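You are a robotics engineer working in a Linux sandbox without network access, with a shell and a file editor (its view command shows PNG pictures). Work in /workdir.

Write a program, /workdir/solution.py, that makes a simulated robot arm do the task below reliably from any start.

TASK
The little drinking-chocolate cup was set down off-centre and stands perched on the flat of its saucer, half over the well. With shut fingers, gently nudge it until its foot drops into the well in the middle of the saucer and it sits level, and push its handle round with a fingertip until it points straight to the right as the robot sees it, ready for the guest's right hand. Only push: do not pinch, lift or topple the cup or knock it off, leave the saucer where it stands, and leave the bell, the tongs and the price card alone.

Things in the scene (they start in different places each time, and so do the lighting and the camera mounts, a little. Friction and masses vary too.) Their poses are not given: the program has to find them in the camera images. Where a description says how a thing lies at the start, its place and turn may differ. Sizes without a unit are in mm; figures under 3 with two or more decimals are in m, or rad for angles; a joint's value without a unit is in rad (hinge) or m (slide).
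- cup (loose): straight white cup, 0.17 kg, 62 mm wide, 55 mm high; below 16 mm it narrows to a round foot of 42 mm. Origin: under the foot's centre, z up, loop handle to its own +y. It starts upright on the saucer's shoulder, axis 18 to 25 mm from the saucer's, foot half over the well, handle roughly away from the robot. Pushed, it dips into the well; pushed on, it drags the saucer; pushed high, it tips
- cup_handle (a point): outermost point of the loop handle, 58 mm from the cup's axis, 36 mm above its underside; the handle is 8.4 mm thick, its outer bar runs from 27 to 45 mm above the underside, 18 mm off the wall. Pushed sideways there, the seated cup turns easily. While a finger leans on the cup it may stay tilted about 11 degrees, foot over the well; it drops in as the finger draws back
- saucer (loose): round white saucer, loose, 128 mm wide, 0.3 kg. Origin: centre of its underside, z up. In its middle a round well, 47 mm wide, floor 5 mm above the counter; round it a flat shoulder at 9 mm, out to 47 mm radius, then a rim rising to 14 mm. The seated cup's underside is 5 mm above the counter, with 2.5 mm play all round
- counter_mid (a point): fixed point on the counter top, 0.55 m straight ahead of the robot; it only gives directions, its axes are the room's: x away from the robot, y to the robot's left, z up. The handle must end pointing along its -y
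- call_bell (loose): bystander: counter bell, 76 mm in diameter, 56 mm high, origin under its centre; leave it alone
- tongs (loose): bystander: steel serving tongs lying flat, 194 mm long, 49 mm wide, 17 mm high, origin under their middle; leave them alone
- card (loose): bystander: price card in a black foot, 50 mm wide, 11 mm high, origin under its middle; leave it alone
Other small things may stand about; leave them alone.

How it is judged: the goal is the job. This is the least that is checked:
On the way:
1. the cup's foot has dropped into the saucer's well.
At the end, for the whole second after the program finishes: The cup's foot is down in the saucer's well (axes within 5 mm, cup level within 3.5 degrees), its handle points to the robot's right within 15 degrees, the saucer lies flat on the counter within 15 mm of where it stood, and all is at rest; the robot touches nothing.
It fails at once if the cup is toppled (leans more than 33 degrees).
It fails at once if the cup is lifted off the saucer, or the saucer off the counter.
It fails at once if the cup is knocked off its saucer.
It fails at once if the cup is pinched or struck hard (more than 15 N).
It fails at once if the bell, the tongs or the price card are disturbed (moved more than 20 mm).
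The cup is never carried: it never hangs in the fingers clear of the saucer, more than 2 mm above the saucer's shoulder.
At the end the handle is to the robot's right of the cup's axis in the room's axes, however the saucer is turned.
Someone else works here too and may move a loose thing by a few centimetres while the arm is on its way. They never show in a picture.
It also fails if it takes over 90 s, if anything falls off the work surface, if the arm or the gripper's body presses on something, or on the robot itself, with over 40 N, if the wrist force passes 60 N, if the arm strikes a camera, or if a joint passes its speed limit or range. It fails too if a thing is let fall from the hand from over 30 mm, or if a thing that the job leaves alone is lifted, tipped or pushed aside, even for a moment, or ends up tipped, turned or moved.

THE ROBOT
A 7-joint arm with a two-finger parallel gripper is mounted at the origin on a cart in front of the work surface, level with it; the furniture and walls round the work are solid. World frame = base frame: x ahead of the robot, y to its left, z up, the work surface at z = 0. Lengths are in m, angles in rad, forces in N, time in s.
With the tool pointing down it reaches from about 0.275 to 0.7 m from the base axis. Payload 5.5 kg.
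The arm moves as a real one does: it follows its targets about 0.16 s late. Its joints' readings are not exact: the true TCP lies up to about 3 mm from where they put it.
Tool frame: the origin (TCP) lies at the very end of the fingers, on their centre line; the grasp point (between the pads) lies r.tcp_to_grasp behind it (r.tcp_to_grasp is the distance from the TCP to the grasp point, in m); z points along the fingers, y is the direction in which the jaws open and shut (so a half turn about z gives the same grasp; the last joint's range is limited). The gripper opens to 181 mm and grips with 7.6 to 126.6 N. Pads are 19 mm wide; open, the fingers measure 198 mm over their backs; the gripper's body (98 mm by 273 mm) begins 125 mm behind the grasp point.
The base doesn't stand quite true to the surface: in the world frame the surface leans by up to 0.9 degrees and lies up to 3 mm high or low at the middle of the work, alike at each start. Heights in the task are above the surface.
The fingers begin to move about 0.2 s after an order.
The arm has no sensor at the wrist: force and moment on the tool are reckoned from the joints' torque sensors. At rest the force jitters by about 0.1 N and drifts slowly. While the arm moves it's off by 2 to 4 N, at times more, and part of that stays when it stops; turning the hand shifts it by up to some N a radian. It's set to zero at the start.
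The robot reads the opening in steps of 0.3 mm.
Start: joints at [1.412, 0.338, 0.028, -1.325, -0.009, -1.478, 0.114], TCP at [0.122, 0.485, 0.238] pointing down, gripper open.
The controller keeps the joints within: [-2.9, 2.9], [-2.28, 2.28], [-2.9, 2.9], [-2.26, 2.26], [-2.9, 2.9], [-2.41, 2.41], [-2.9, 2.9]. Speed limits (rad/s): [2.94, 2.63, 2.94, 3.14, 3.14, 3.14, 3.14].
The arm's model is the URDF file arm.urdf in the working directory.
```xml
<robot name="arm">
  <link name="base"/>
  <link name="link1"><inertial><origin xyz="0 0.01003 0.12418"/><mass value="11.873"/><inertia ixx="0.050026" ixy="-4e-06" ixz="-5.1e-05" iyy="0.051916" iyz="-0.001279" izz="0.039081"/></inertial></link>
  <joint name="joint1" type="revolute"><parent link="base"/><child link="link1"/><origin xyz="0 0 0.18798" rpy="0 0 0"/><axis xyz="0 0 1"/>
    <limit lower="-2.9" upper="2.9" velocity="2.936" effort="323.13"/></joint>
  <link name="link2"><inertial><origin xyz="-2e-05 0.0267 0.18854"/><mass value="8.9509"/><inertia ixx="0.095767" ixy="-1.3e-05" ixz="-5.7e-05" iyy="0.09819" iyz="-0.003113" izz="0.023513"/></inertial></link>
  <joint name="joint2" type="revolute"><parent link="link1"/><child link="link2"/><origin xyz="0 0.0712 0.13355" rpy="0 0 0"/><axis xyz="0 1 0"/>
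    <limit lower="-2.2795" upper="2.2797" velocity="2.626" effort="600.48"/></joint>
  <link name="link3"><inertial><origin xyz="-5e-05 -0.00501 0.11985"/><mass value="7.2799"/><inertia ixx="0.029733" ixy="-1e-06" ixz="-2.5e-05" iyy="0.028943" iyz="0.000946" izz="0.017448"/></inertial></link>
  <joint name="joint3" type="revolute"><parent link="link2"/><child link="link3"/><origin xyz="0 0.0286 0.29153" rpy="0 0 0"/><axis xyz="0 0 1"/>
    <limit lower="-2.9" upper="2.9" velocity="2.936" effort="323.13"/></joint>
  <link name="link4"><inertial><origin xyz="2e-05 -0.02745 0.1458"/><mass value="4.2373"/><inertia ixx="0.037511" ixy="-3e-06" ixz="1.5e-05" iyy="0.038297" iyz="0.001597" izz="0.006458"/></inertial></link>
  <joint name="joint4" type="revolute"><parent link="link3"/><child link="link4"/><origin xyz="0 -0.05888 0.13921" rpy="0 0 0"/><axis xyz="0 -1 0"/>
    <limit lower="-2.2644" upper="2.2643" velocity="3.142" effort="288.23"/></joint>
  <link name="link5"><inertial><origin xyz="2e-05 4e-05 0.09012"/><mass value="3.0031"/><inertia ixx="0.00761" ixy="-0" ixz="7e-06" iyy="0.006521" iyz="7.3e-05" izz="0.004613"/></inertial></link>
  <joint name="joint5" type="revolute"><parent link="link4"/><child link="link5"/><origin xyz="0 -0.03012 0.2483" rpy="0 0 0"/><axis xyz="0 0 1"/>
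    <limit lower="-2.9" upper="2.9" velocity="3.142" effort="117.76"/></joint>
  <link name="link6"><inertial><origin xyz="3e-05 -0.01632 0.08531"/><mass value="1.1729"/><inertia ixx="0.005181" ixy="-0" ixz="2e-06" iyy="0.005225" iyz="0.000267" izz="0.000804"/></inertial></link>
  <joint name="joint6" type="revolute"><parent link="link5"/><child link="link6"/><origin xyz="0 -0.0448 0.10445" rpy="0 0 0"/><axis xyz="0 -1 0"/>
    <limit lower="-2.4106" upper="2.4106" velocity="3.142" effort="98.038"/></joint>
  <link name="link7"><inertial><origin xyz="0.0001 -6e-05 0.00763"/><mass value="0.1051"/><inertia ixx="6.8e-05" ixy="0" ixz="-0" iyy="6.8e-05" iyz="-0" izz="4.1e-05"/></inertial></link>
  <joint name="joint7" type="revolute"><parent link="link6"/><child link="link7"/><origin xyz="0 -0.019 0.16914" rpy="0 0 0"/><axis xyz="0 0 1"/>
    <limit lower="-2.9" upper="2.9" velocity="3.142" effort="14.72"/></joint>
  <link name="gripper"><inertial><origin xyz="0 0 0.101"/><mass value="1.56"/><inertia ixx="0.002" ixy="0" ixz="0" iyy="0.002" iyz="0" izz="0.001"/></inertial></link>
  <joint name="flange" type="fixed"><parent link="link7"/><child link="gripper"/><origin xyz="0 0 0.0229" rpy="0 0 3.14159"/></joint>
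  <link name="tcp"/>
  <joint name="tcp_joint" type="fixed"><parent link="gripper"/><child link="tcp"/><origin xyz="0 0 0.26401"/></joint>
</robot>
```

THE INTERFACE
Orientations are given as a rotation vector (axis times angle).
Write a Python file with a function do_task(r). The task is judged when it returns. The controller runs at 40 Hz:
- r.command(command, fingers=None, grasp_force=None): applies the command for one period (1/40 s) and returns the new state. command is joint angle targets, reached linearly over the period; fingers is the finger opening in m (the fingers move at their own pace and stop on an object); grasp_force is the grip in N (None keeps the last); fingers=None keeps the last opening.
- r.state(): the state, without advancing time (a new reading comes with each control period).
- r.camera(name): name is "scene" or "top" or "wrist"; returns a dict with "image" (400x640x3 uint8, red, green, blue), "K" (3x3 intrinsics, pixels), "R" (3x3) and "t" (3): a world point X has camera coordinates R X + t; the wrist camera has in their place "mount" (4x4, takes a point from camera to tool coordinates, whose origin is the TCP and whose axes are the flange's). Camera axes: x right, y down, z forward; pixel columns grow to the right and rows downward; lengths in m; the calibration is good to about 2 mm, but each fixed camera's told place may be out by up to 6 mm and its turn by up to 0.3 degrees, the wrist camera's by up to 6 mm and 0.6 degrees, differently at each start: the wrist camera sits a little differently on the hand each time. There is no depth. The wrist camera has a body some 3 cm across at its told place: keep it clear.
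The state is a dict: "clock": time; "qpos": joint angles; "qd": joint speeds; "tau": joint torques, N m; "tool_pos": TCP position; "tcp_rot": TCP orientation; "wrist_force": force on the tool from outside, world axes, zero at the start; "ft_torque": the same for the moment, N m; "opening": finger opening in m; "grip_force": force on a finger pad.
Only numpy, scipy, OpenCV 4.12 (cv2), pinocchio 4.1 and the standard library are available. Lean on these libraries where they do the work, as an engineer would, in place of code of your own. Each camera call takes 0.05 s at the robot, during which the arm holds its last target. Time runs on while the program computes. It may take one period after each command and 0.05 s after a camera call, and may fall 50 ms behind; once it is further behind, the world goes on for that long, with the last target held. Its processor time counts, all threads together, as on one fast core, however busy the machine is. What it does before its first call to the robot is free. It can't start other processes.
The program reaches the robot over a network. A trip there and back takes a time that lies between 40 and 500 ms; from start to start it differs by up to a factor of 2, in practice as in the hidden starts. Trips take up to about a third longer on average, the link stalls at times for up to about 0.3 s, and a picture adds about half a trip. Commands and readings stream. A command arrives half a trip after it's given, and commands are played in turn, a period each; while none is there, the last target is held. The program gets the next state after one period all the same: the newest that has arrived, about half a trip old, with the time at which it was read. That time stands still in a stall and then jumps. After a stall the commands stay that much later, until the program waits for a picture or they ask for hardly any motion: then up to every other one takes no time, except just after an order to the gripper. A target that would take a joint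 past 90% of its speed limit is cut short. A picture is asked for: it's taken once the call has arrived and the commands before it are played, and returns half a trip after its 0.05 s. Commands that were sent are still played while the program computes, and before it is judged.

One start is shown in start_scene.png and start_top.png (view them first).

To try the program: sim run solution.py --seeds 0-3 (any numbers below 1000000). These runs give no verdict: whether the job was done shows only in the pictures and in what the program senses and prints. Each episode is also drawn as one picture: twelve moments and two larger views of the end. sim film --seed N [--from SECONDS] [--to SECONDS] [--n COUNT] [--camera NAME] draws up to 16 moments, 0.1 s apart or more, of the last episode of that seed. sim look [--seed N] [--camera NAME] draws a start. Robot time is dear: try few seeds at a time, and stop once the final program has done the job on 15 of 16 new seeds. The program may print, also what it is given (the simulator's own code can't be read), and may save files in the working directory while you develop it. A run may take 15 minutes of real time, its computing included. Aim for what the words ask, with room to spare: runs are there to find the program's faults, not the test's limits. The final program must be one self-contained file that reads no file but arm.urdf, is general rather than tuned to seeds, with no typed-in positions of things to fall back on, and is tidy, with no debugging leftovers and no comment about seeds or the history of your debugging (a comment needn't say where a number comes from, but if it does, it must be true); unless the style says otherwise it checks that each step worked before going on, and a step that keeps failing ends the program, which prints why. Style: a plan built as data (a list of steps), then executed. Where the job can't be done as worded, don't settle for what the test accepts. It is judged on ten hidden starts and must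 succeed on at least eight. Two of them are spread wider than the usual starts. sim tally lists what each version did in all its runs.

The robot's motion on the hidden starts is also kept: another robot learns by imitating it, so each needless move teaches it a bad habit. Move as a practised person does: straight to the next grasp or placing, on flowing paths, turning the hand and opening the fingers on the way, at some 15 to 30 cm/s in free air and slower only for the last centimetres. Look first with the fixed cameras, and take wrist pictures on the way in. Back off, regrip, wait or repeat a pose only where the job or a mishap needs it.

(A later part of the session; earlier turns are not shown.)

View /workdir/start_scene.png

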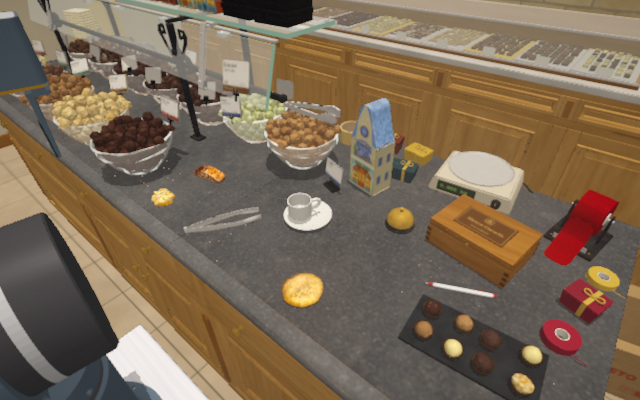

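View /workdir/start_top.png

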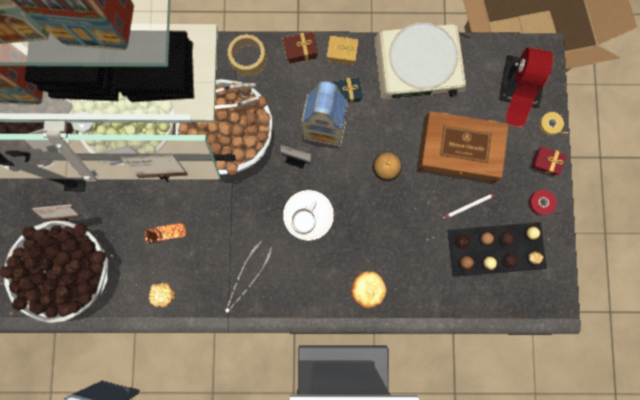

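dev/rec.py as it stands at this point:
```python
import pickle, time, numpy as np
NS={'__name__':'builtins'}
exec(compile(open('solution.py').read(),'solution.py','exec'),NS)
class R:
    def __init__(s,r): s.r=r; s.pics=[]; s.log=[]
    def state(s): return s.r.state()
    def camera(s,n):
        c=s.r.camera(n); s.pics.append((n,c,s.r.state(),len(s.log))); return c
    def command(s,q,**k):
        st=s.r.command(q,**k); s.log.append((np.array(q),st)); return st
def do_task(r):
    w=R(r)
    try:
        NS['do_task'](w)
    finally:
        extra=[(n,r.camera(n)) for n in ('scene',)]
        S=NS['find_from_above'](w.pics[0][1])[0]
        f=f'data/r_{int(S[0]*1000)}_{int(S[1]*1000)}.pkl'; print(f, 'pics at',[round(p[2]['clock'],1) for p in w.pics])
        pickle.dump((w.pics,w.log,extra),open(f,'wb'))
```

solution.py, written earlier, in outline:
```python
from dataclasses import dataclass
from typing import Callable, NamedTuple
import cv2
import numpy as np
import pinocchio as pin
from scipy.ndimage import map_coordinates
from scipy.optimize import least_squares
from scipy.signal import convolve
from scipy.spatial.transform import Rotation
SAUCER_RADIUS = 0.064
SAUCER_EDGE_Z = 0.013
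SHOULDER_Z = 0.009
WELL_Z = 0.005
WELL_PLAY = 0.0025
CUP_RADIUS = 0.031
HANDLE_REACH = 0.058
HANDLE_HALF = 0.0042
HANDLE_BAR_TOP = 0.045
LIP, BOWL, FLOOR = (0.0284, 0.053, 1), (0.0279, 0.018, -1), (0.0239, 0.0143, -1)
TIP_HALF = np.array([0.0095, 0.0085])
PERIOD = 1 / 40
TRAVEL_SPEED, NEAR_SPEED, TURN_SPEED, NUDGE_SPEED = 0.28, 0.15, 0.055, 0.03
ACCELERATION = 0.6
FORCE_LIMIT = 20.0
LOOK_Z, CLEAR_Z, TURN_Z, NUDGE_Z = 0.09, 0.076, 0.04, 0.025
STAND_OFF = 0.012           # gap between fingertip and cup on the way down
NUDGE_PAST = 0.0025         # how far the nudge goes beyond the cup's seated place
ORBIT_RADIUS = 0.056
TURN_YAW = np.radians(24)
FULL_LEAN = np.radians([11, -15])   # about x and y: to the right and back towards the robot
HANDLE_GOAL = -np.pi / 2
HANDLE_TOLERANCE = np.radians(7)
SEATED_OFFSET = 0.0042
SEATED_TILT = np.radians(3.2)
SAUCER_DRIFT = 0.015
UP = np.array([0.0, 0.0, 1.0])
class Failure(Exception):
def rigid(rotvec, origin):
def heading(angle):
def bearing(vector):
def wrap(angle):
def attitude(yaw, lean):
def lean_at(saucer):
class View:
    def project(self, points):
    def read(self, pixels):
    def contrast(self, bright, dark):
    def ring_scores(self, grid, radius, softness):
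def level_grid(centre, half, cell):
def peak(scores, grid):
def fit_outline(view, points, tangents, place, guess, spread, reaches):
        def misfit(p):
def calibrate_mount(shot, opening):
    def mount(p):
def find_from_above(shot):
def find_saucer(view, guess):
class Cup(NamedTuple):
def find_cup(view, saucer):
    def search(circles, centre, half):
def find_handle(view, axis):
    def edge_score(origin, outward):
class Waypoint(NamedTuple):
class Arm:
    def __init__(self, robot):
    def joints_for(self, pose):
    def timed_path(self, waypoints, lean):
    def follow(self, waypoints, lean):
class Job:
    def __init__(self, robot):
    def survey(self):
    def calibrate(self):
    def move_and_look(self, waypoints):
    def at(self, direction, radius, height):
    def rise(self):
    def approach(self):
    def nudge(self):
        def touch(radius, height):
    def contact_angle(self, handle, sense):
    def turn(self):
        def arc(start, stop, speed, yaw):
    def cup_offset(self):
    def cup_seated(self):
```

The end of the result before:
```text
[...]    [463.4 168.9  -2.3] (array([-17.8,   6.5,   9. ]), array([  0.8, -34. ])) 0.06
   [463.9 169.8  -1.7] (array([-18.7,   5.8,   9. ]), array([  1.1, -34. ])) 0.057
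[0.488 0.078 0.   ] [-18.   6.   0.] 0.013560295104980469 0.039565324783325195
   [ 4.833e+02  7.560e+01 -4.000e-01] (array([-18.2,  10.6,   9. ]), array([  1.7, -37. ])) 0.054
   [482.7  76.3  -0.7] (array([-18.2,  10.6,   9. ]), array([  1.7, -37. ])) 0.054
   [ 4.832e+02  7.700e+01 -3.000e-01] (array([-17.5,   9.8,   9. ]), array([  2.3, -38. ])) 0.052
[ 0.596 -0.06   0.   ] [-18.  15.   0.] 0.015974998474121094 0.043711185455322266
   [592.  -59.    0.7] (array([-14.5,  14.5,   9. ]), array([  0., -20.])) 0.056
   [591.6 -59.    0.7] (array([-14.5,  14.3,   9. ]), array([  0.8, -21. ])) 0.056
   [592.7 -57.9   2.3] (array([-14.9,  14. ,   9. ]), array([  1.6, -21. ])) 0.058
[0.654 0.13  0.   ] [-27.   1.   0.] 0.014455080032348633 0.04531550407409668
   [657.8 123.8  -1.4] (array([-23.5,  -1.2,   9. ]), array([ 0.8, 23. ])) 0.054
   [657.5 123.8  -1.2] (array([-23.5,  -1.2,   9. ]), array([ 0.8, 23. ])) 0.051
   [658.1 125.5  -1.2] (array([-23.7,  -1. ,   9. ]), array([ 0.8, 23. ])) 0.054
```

```bash
cd /workdir; sim run dev/rec.py --seeds 0-3
```

```text
seed 0: ran (13.35 s, 0.17 s of it while the program computed)
  peaks (forces smoothed over 0.04 s; joint_speed as a share of its limit): {'wrist_N': 2.32, 'joint_speed': 0.38}
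  printed:
    find the saucer: done
    calibrate the wrist camera: done
    get a close view of the cup: cup 20.9 mm off centre, tilted 1.1 deg, handle +70 deg from right, saucer moved 0.0 mm
    nudge the cup into the well: cup 2.8 mm off centre, tilted 1.1 deg, handle +66 deg from right, saucer moved 2.3 mm
    turn the handle to the right: cup 2.2 mm off centre, tilted 0.0 deg, handle -5 deg from right, saucer moved 2.0 mm
    Done: the cup sits in the well with its handle to the right.
    data/r_596_-59.pkl pics at [0.2, 0.6, 4.2, 7.2, 11.6]
seed 1: ran (13.4 s, 0.23 s of it while the program computed)
  peaks (forces smoothed over 0.04 s; joint_speed as a share of its limit): {'wrist_N': 2.6, 'joint_speed': 0.25}
  printed:
    find the saucer: done
    calibrate the wrist camera: done
    get a close view of the cup: cup 22.8 mm off centre, tilted 0.8 deg, handle +113 deg from right, saucer moved 0.0 mm
    nudge the cup into the well: cup 2.8 mm off centre, tilted 1.1 deg, handle +113 deg from right, saucer moved 1.5 mm
    turn the handle to the right: cup 1.4 mm off centre, tilted 1.7 deg, handle -2 deg from right, saucer moved 1.3 mm
    Done: the cup sits in the well with its handle to the right.
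    data/r_654_130.pkl pics at [0.2, 0.5, 3.8, 6.8, 11.8]
seed 2: ran (12.52 s, 0.23 s of it while the program computed)
  peaks (forces smoothed over 0.04 s; joint_speed as a share of its limit): {'wrist_N': 2.24, 'joint_speed': 0.34}
  printed:
    find the saucer: done
    calibrate the wrist camera: done
    get a close view of the cup: cup 21.4 mm off centre, tilted 1.1 deg, handle +52 deg from right, saucer moved 0.0 mm
    nudge the cup into the well: cup 2.0 mm off centre, tilted 0.8 deg, handle +53 deg from right, saucer moved 2.0 mm
    turn the handle to the right: cup 2.3 mm off centre, tilted 0.8 deg, handle -2 deg from right, saucer moved 1.5 mm
    Done: the cup sits in the well with its handle to the right.
    data/r_488_78.pkl pics at [0.2, 0.5, 3.5, 6.6, 10.8]
seed 3: ran (11.82 s, 0.22 s of it while the program computed)
  peaks (forces smoothed over 0.04 s; joint_speed as a share of its limit): {'wrist_N': 2.23, 'joint_speed': 0.27}
  printed:
    find the saucer: done
    calibrate the wrist camera: done
    get a close view of the cup: cup 19.6 mm off centre, tilted 0.0 deg, handle +56 deg from right, saucer moved 0.0 mm
    nudge the cup into the well: cup 2.2 mm off centre, tilted 0.0 deg, handle +49 deg from right, saucer moved 2.2 mm
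    turn the handle to the right: cup 2.3 mm off centre, tilted 0.8 deg, handle -2 deg from right, saucer moved 1.8 mm
    Done: the cup sits in the well with its handle to the right.
    data/r_464_164.pkl pics at [0.2, 0.4, 3.1, 6.0, 10.2]
seed 0 drawn, picture: /workdir/pics/film_16_0.png
seed 1 drawn, picture: /workdir/pics/film_16_1.png
seed 2 drawn, picture: /workdir/pics/film_16_2.png
seed 3 drawn, picture: /workdir/pics/film_16_3.png
4 run
```

```bash
cd /workdir; cat > dev/show.py <<'E'
import sys;sys.path.insert(0,'.')
from solution import *
import pickle,glob,os
fs=sorted(glob.glob('data/r_*.pkl'),key=os.path.getmtime)[-int(sys.argv[1]):];rows=[]
for f in fs:
    pics,log,ex=pickle.load(open(f,'rb'));M=calibrate_mount(pics[1][1],pics[1][2]['opening']);S,C=find_from_above(pics[0][1]);S0=S;row=[];info=[]
    for n,c,s,k in pics[2:]:
        v=View(c['image'].mean(2,dtype=np.float32),c['K'],rigid(s['tcp_rot'],s['tool_pos'])@M);im=c['image'][:,:,::-1].copy()
        s_=find_saucer(v,S);S=S if s_ is None else s_;cup=find_cup(v,S);a=np.linspace(0,6.28,24)
        info.append(((S-S0)*1000).round(1).tolist())
        u=v.project(S+.03*UP).astype(int);A=np.float32([[1.3,0,160-1.3*u[0]],[0,1.3,160-1.3*u[1]]]);im=cv2.warpAffine(im,A,(320,320))
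        def dots(X,col):
            for p in v.project(X)@A[:,:2].T+A[:,2]: cv2.circle(im,tuple(p.round().astype(int)),1,col,-1)
        dots(S+.013*UP+.064*heading(a),(0,255,0))
        if cup: dots(cup.foot+.053*UP+.0284*heading(a),(0,0,255));dots(cup.foot+.047*UP+np.linspace(.035,.058,4)[:,None]*heading(cup.handle),(255,0,0))
        row.append(im)
    row=row[:2]+row[-1:] if len(row)>=3 else row+[row[0]*0]*(3-len(row))
    rows.append(np.hstack(row));print(f,info,'Fmax',max(np.linalg.norm(s['wrist_force']) for q,s in log).round(1),'q4',min(q[3] for q,s in log).round(2))
if len(rows)%2: rows.append(rows[0]*0)
cv2.imwrite('a.png',np.vstack([np.hstack(rows[i:i+2]) for i in range(0,len(rows),2)]))
E
python dev/show.py 4; sim film --seed 1 --from 4.2 --to 10.2 --n 16 --camera wrist
```

View /workdir/a.png

View /workdir/pics/film_16_1.png

```text
data/r_464_164.pkl [[0.7, 4.1, -2.2], [-0.8, 5.8, -2.2], [-1.0, 4.6, -2.8]] Fmax 6.1 q4 -1.95
data/r_596_-59.pkl [[-3.2, 0.5, 1.2], [-4.6, 2.3, 0.9], [-4.6, 1.9, 0.4]] Fmax 8.8 q4 -1.9
data/r_488_78.pkl [[-3.0, -2.4, 0.2], [-4.7, -1.3, -0.3], [-4.5, -2.4, -0.9]] Fmax 6.3 q4 -1.93
data/r_654_130.pkl [[4.5, -4.8, -1.2], [3.0, -4.7, -1.5], [3.3, -5.0, -1.6]] Fmax 7.5 q4 -1.79
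picture: /workdir/pics/part_0_1.png
```

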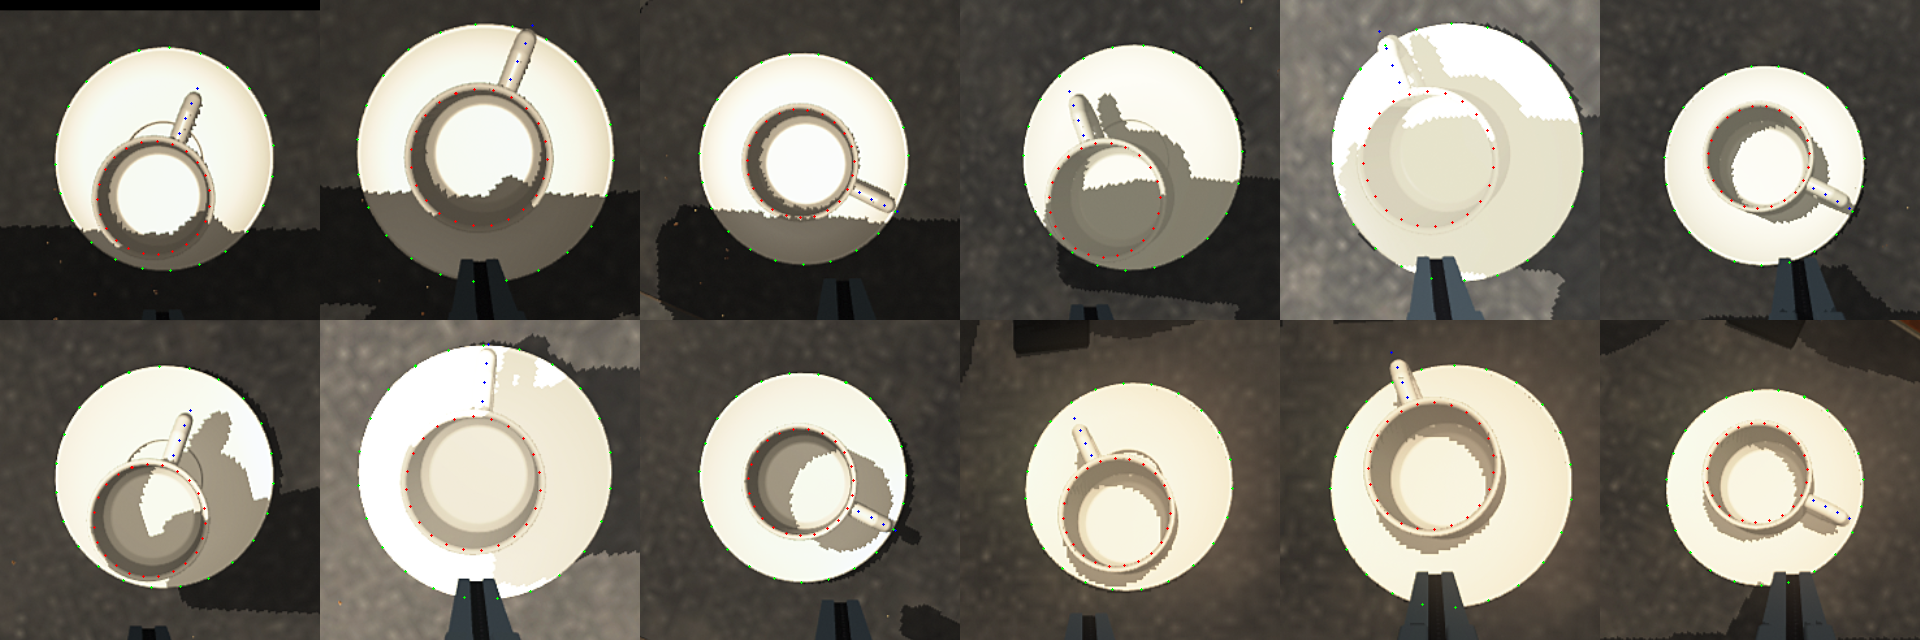

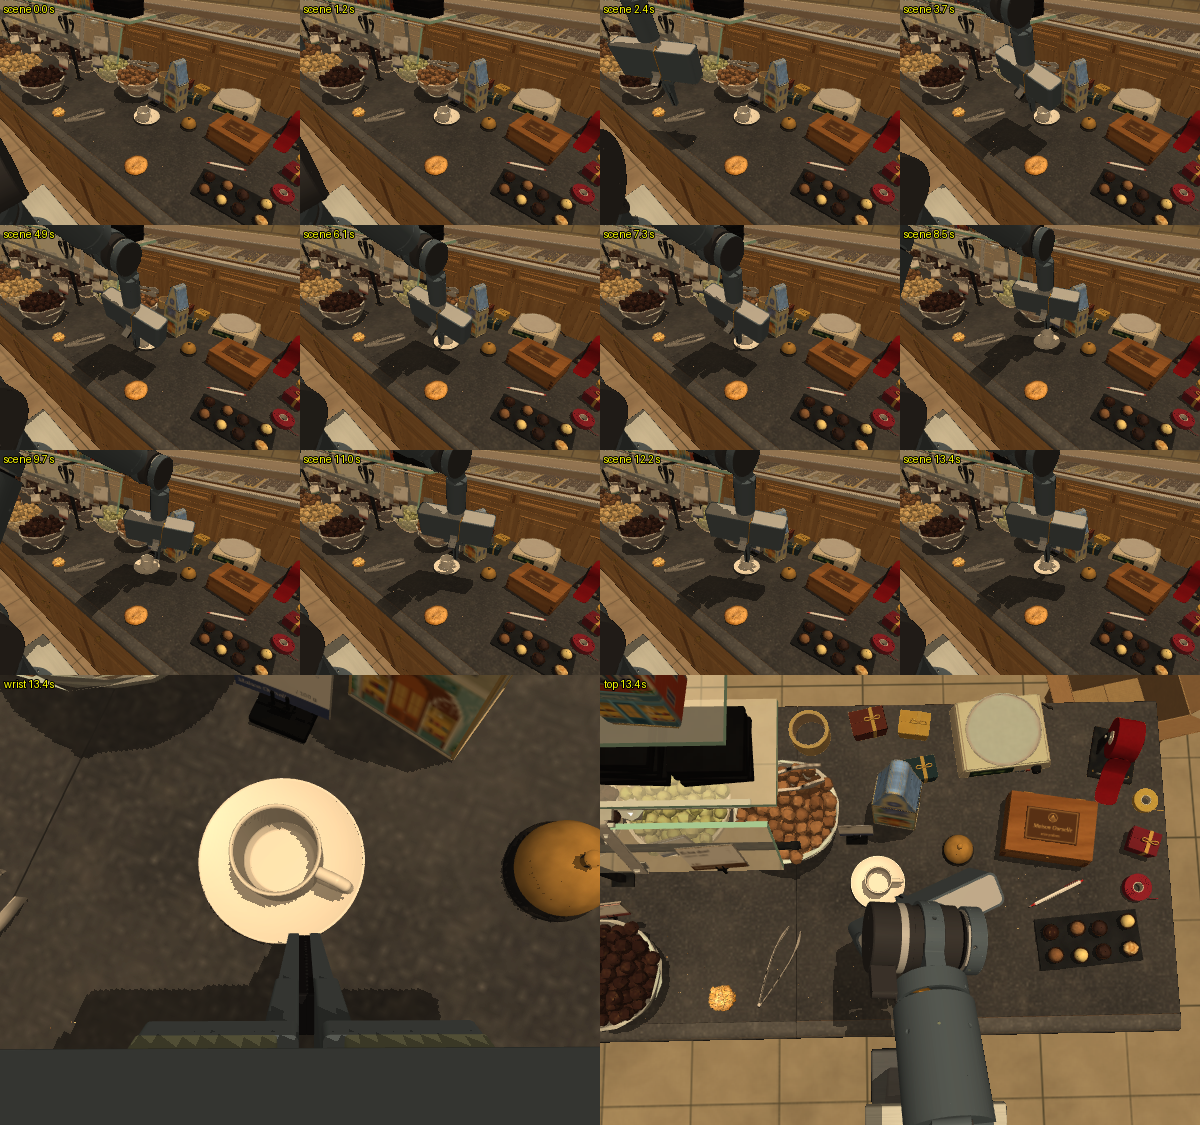

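View /workdir/pics/part_0_1.png

```bash
cd /workdir; cat > dev/trk.py <<'E'
import sys;sys.path.insert(0,'.')
from solution import *
import pickle,glob,os
f=sys.argv[1]
pics,log,ex=pickle.load(open(f,'rb'));M=calibrate_mount(pics[1][1],pics[1][2]['opening']);S,C=find_from_above(pics[0][1])
n,c,s,k=pics[2];S=find_saucer(View(c['image'].mean(2,dtype=np.float32),c['K'],rigid(s['tcp_rot'],s['tool_pos'])@M),S)
m=pin.buildModelFromUrdf('arm.urdf');d=m.createData()
def pol(p): p=p-S; return '%6.1f %6.1f %5.1f'%(np.hypot(*p[:2])*1e3,np.degrees(bearing(p)),p[2]*1e3)
for n,c,s,k in pics[2:]:
    pin.framesForwardKinematics(m,d,log[k-1][0]);print('pic err',((s['tool_pos']-d.oMf[m.getFrameId('tcp')].translation)*1e3).round(1),s['qd'].round(3))
for q,s in log[pics[2][3]::4]:
    pin.framesForwardKinematics(m,d,q);print('%.2f'%s['clock'],pol(d.oMf[m.getFrameId('tcp')].translation),'|',pol(s['tool_pos']),s['wrist_force'].round(1))
E
python dev/trk.py data/r_654_130.pkl
```

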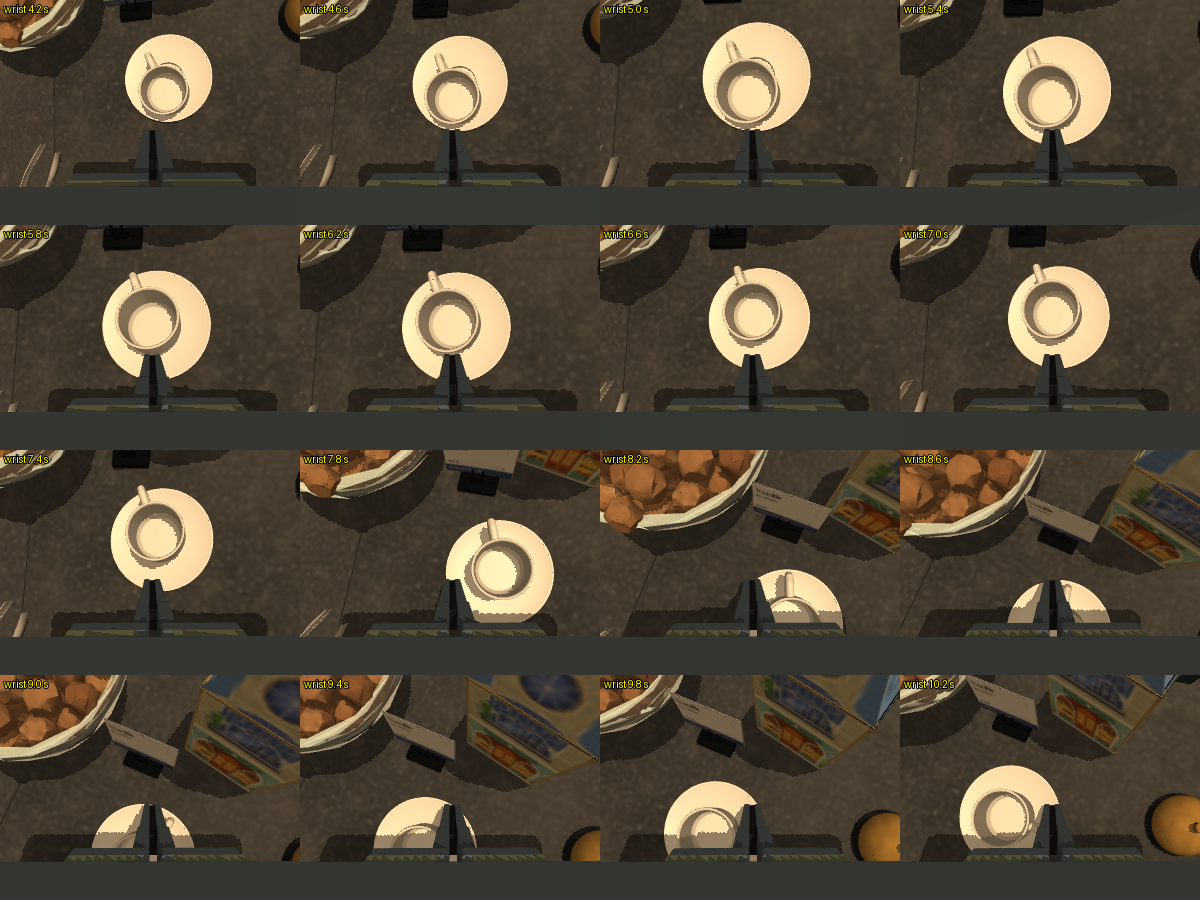

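```text
pic err [-1.   1.   0.7] [-0.007  0.009  0.002  0.009 -0.001  0.003  0.008]
pic err [0.7 0.6 0.9] [ 0.001  0.001  0.    -0.002 -0.002 -0.002  0.001]
pic err [ 0.4 -0.3  0.3] [-0.    -0.    -0.    -0.007  0.003  0.004 -0.003]
3.83   82.8  174.7  91.2 |   83.6  174.1  91.6 [-3.6  3.  -3.2]
3.94   82.7  174.8  90.9 |   83.5  174.1  91.3 [-3.4  3.  -2.3]
4.04   81.5  175.8  88.4 |   83.3  174.1  91.2 [-3.9  3.4 -2.4]
4.14   78.3  178.7  81.4 |   82.4  174.4  91.0 [-3.8  3.5 -3. ]
4.23   75.4 -178.1  69.7 |   80.5  174.4  90.9 [-4.3  2.8 -3.2]
4.33   75.0 -177.7  55.0 |   75.6  175.2  90.2 [-5.5  3.2 -0.8]
4.43   75.0 -177.7  41.1 |   71.7  178.0  83.4 [-4.9  0.9 -1.8]
4.54   74.4 -177.7  31.8 |   69.7 -178.6  69.8 [-3.5  0.5 -1.6]
4.63   71.5 -177.7  27.0 |   70.4 -176.6  55.7 [-4.1 -0.1 -0. ]
4.74   67.8 -177.7  23.6 |   71.5 -176.7  41.3 [-3.3  1.8 -1.3]
4.84   64.6 -177.7  22.5 |   71.9 -177.1  32.2 [-3.   1.3  0.7]
4.94   61.6 -177.7  22.5 |   70.7 -177.2  26.4 [-2.6  0.   0.8]
5.04   58.6 -177.7  22.5 |   71.4 -177.3  21.4 [-3.6  0.5  0.2]
5.14   55.6 -177.7  22.5 |   67.3 -178.0  20.8 [-2.8  1.5  1. ]
5.23   52.6 -177.7  22.5 |   61.3 -178.3  22.2 [-3.9  3.1  0.9]
5.33   49.6 -177.8  22.5 |   56.8 -178.1  23.0 [-4.2  2.6  0.5]
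5.43   46.6 -177.8  22.5 |   54.4 -178.0  22.8 [-4.8  1.   0.9]
5.53   43.6 -177.8  22.5 |   51.6 -178.0  22.7 [-4.   1.6  0.4]
5.64   40.6 -177.8  22.5 |   48.5 -177.9  22.5 [-5.5  1.   0.1]
5.73   38.8 -177.8  22.5 |   45.9 -177.9  22.5 [-5.7  1.3  0.3]
5.83   40.7 -177.8  22.5 |   43.0 -177.9  22.4 [-5.2  0.5 -0.4]
5.94   43.7 -177.8  23.0 |   40.1 -177.9  22.4 [-5.6  1.1 -0.2]
6.04   47.3 -177.7  27.2 |   39.5 -178.0  22.2 [-5.6  0.8  0.8]
6.14   52.3 -177.6  34.6 |   39.6 -178.0  22.2 [-5.1  1.1  0.2]
6.24   55.4 -177.5  39.1 |   43.0 -177.4  22.7 [-5.5  1.4 -0.8]
6.34   56.0 -177.5  40.0 |   47.5 -177.9  27.8 [-5.8  0.6 -2.4]
6.44   56.0 -177.5  40.0 |   51.3 -179.8  35.8 [-4.9  2.3 -0.8]
6.54   56.0 -177.5  40.0 |   52.8 -178.8  41.0 [-2.3  1.3 -1.2]
6.94   56.0 -177.5  40.0 |   55.5 -178.1  40.8 [-1.3  2.3 -0.9]
7.03   56.4 -178.8  39.9 |   55.5 -177.6  40.8 [-1.1  1.8 -0.9]
7.14   57.2  175.5  39.7 |   55.7 -177.4  40.7 [-1.3  1.5 -0.6]
7.24   57.1  164.1  39.7 |   56.2 -176.9  40.3 [-1.5  1.1 -0.6]
7.33   56.9  149.7  39.7 |   57.8 -178.0  39.6 [-2.6  0.4 -0. ]
7.43   56.7  134.9  39.7 |   58.4  177.2  39.5 [-4. -1. -1.]
7.53   56.4  120.1  39.7 |   60.2  166.7  38.6 [-6.3 -0.2 -1.2]
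7.64   56.1  105.3  39.7 |   57.4  149.0  39.6 [-2.2 -0.4 -0.5]
7.73   55.7   90.3  39.7 |   55.8  132.8  40.2 [-2.2  1.   0.3]
7.84   55.3   75.2  39.7 |   56.5  117.0  39.4 [-3.6  0.9 -1.1]
7.93   55.0   60.4  39.7 |   58.9  104.1  39.0 [-3.6 -0.6 -0.9]
8.03   54.9   48.9  39.7 |   59.8   90.4  38.9 [-3.   0.8  0.5]
8.14   54.9   41.9  39.7 |   59.2   75.6  38.6 [-1.9  2.6  0.6]
8.23   54.8   36.1  39.7 |   58.5   63.7  38.3 [-2.6  2.7 -1.1]
8.33   54.7   30.4  39.7 |   57.7   53.6  37.8 [-1.7 -0.  -0.6]
8.44   54.6   24.6  39.7 |   56.1   44.8  38.3 [-3.5  1.1 -2. ]
8.54   54.5   18.8  39.7 |   55.0   36.6  39.4 [-3.8  1.2 -0.7]
8.63   54.5   13.1  39.7 |   54.6   29.7  40.0 [-4.   2.   0.2]
8.73   54.5    7.3  39.7 |   54.6   23.8  40.0 [-3.4  1.3 -0.6]
8.83   54.4    1.5  39.7 |   54.6   18.9  39.7 [-4.1  1.5 -0. ]
8.94   54.4   -4.3  39.7 |   54.6   13.9  39.6 [-3.8  1.3 -0.5]
9.03   54.4  -10.1  39.7 |   54.5    9.8  39.5 [-3.2  1.7 -1.3]
9.14   54.4  -15.8  39.7 |   54.2    3.2  39.6 [-2.7  0.2  0.2]
9.23   54.5  -21.6  39.7 |   54.3   -3.6  39.5 [-2.   1.  -0.1]
9.34   54.5  -27.4  39.7 |   55.5  -10.3  39.5 [-3.   2.3 -0.1]
9.43   54.6  -33.2  39.7 |   57.0  -15.0  39.6 [-1.8  1.2 -0.4]
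9.53   54.7  -38.9  39.7 |   55.8  -21.1  38.4 [-1.8  1.6 -0.2]
9.64   54.8  -44.7  39.7 |   53.7  -28.6  38.0 [-1.7  1.4  0.1]
9.74   54.9  -50.4  39.7 |   53.3  -34.9  38.9 [-1.8  1.9  0.9]
9.84   55.0  -56.1  39.7 |   54.1  -40.3  39.7 [-3.1  1.2  0.1]
9.93   55.1  -61.9  39.7 |   54.3  -45.5  39.7 [-3.8  1.  -1. ]
10.03   55.2  -67.6  39.7 |   54.5  -51.2  39.7 [-2.6  0.3 -1.1]
10.14   55.4  -72.4  39.9 |   54.7  -57.4  39.7 [-1.2  0.   0.1]
10.23   55.3  -70.9  41.5 |   54.9  -62.6  39.7 [-0.7 -0.3 -1.4]
10.34   55.3  -68.0  46.3 |   55.1  -68.6  39.8 [-1.2 -0.2 -1.1]
10.44   55.3  -67.8  57.1 |   55.7  -71.4  40.9 [-1.7 -0.  -0.1]
10.54   54.9  -68.8  70.9 |   56.3  -72.1  41.3 [-0.9  0.8 -1.5]
10.64   51.9  -78.4  79.1 |   55.9  -72.7  45.4 [-1.8 -0.2 -2.8]
10.73   50.5  -94.2  83.9 |   55.6  -70.6  56.2 [-0.4 -0.6 -2. ]
10.83   53.0 -109.8  88.6 |   54.6  -70.5  70.2 [-1.   1.2 -2.6]
10.93   58.8 -123.0  93.2 |   53.9  -74.9  82.6 [ 1.   0.4 -1.2]
11.03   65.6 -131.7  97.1 |   52.0  -93.0  87.3 [-0.4  1.7 -1.8]
11.13   69.8 -135.8  99.2 |   54.3 -109.7  92.0 [-1.5  0.1 -3.5]
11.24   70.9 -136.7  99.7 |   60.1 -122.6  97.3 [-2.8 -1.5 -1.9]
11.34   71.0 -136.7  99.7 |   65.4 -130.2 101.1 [-2.   0.1 -0.6]
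11.43   71.0 -136.7  99.7 |   68.5 -133.9 102.2 [-1.6 -0.7 -0.8]
```

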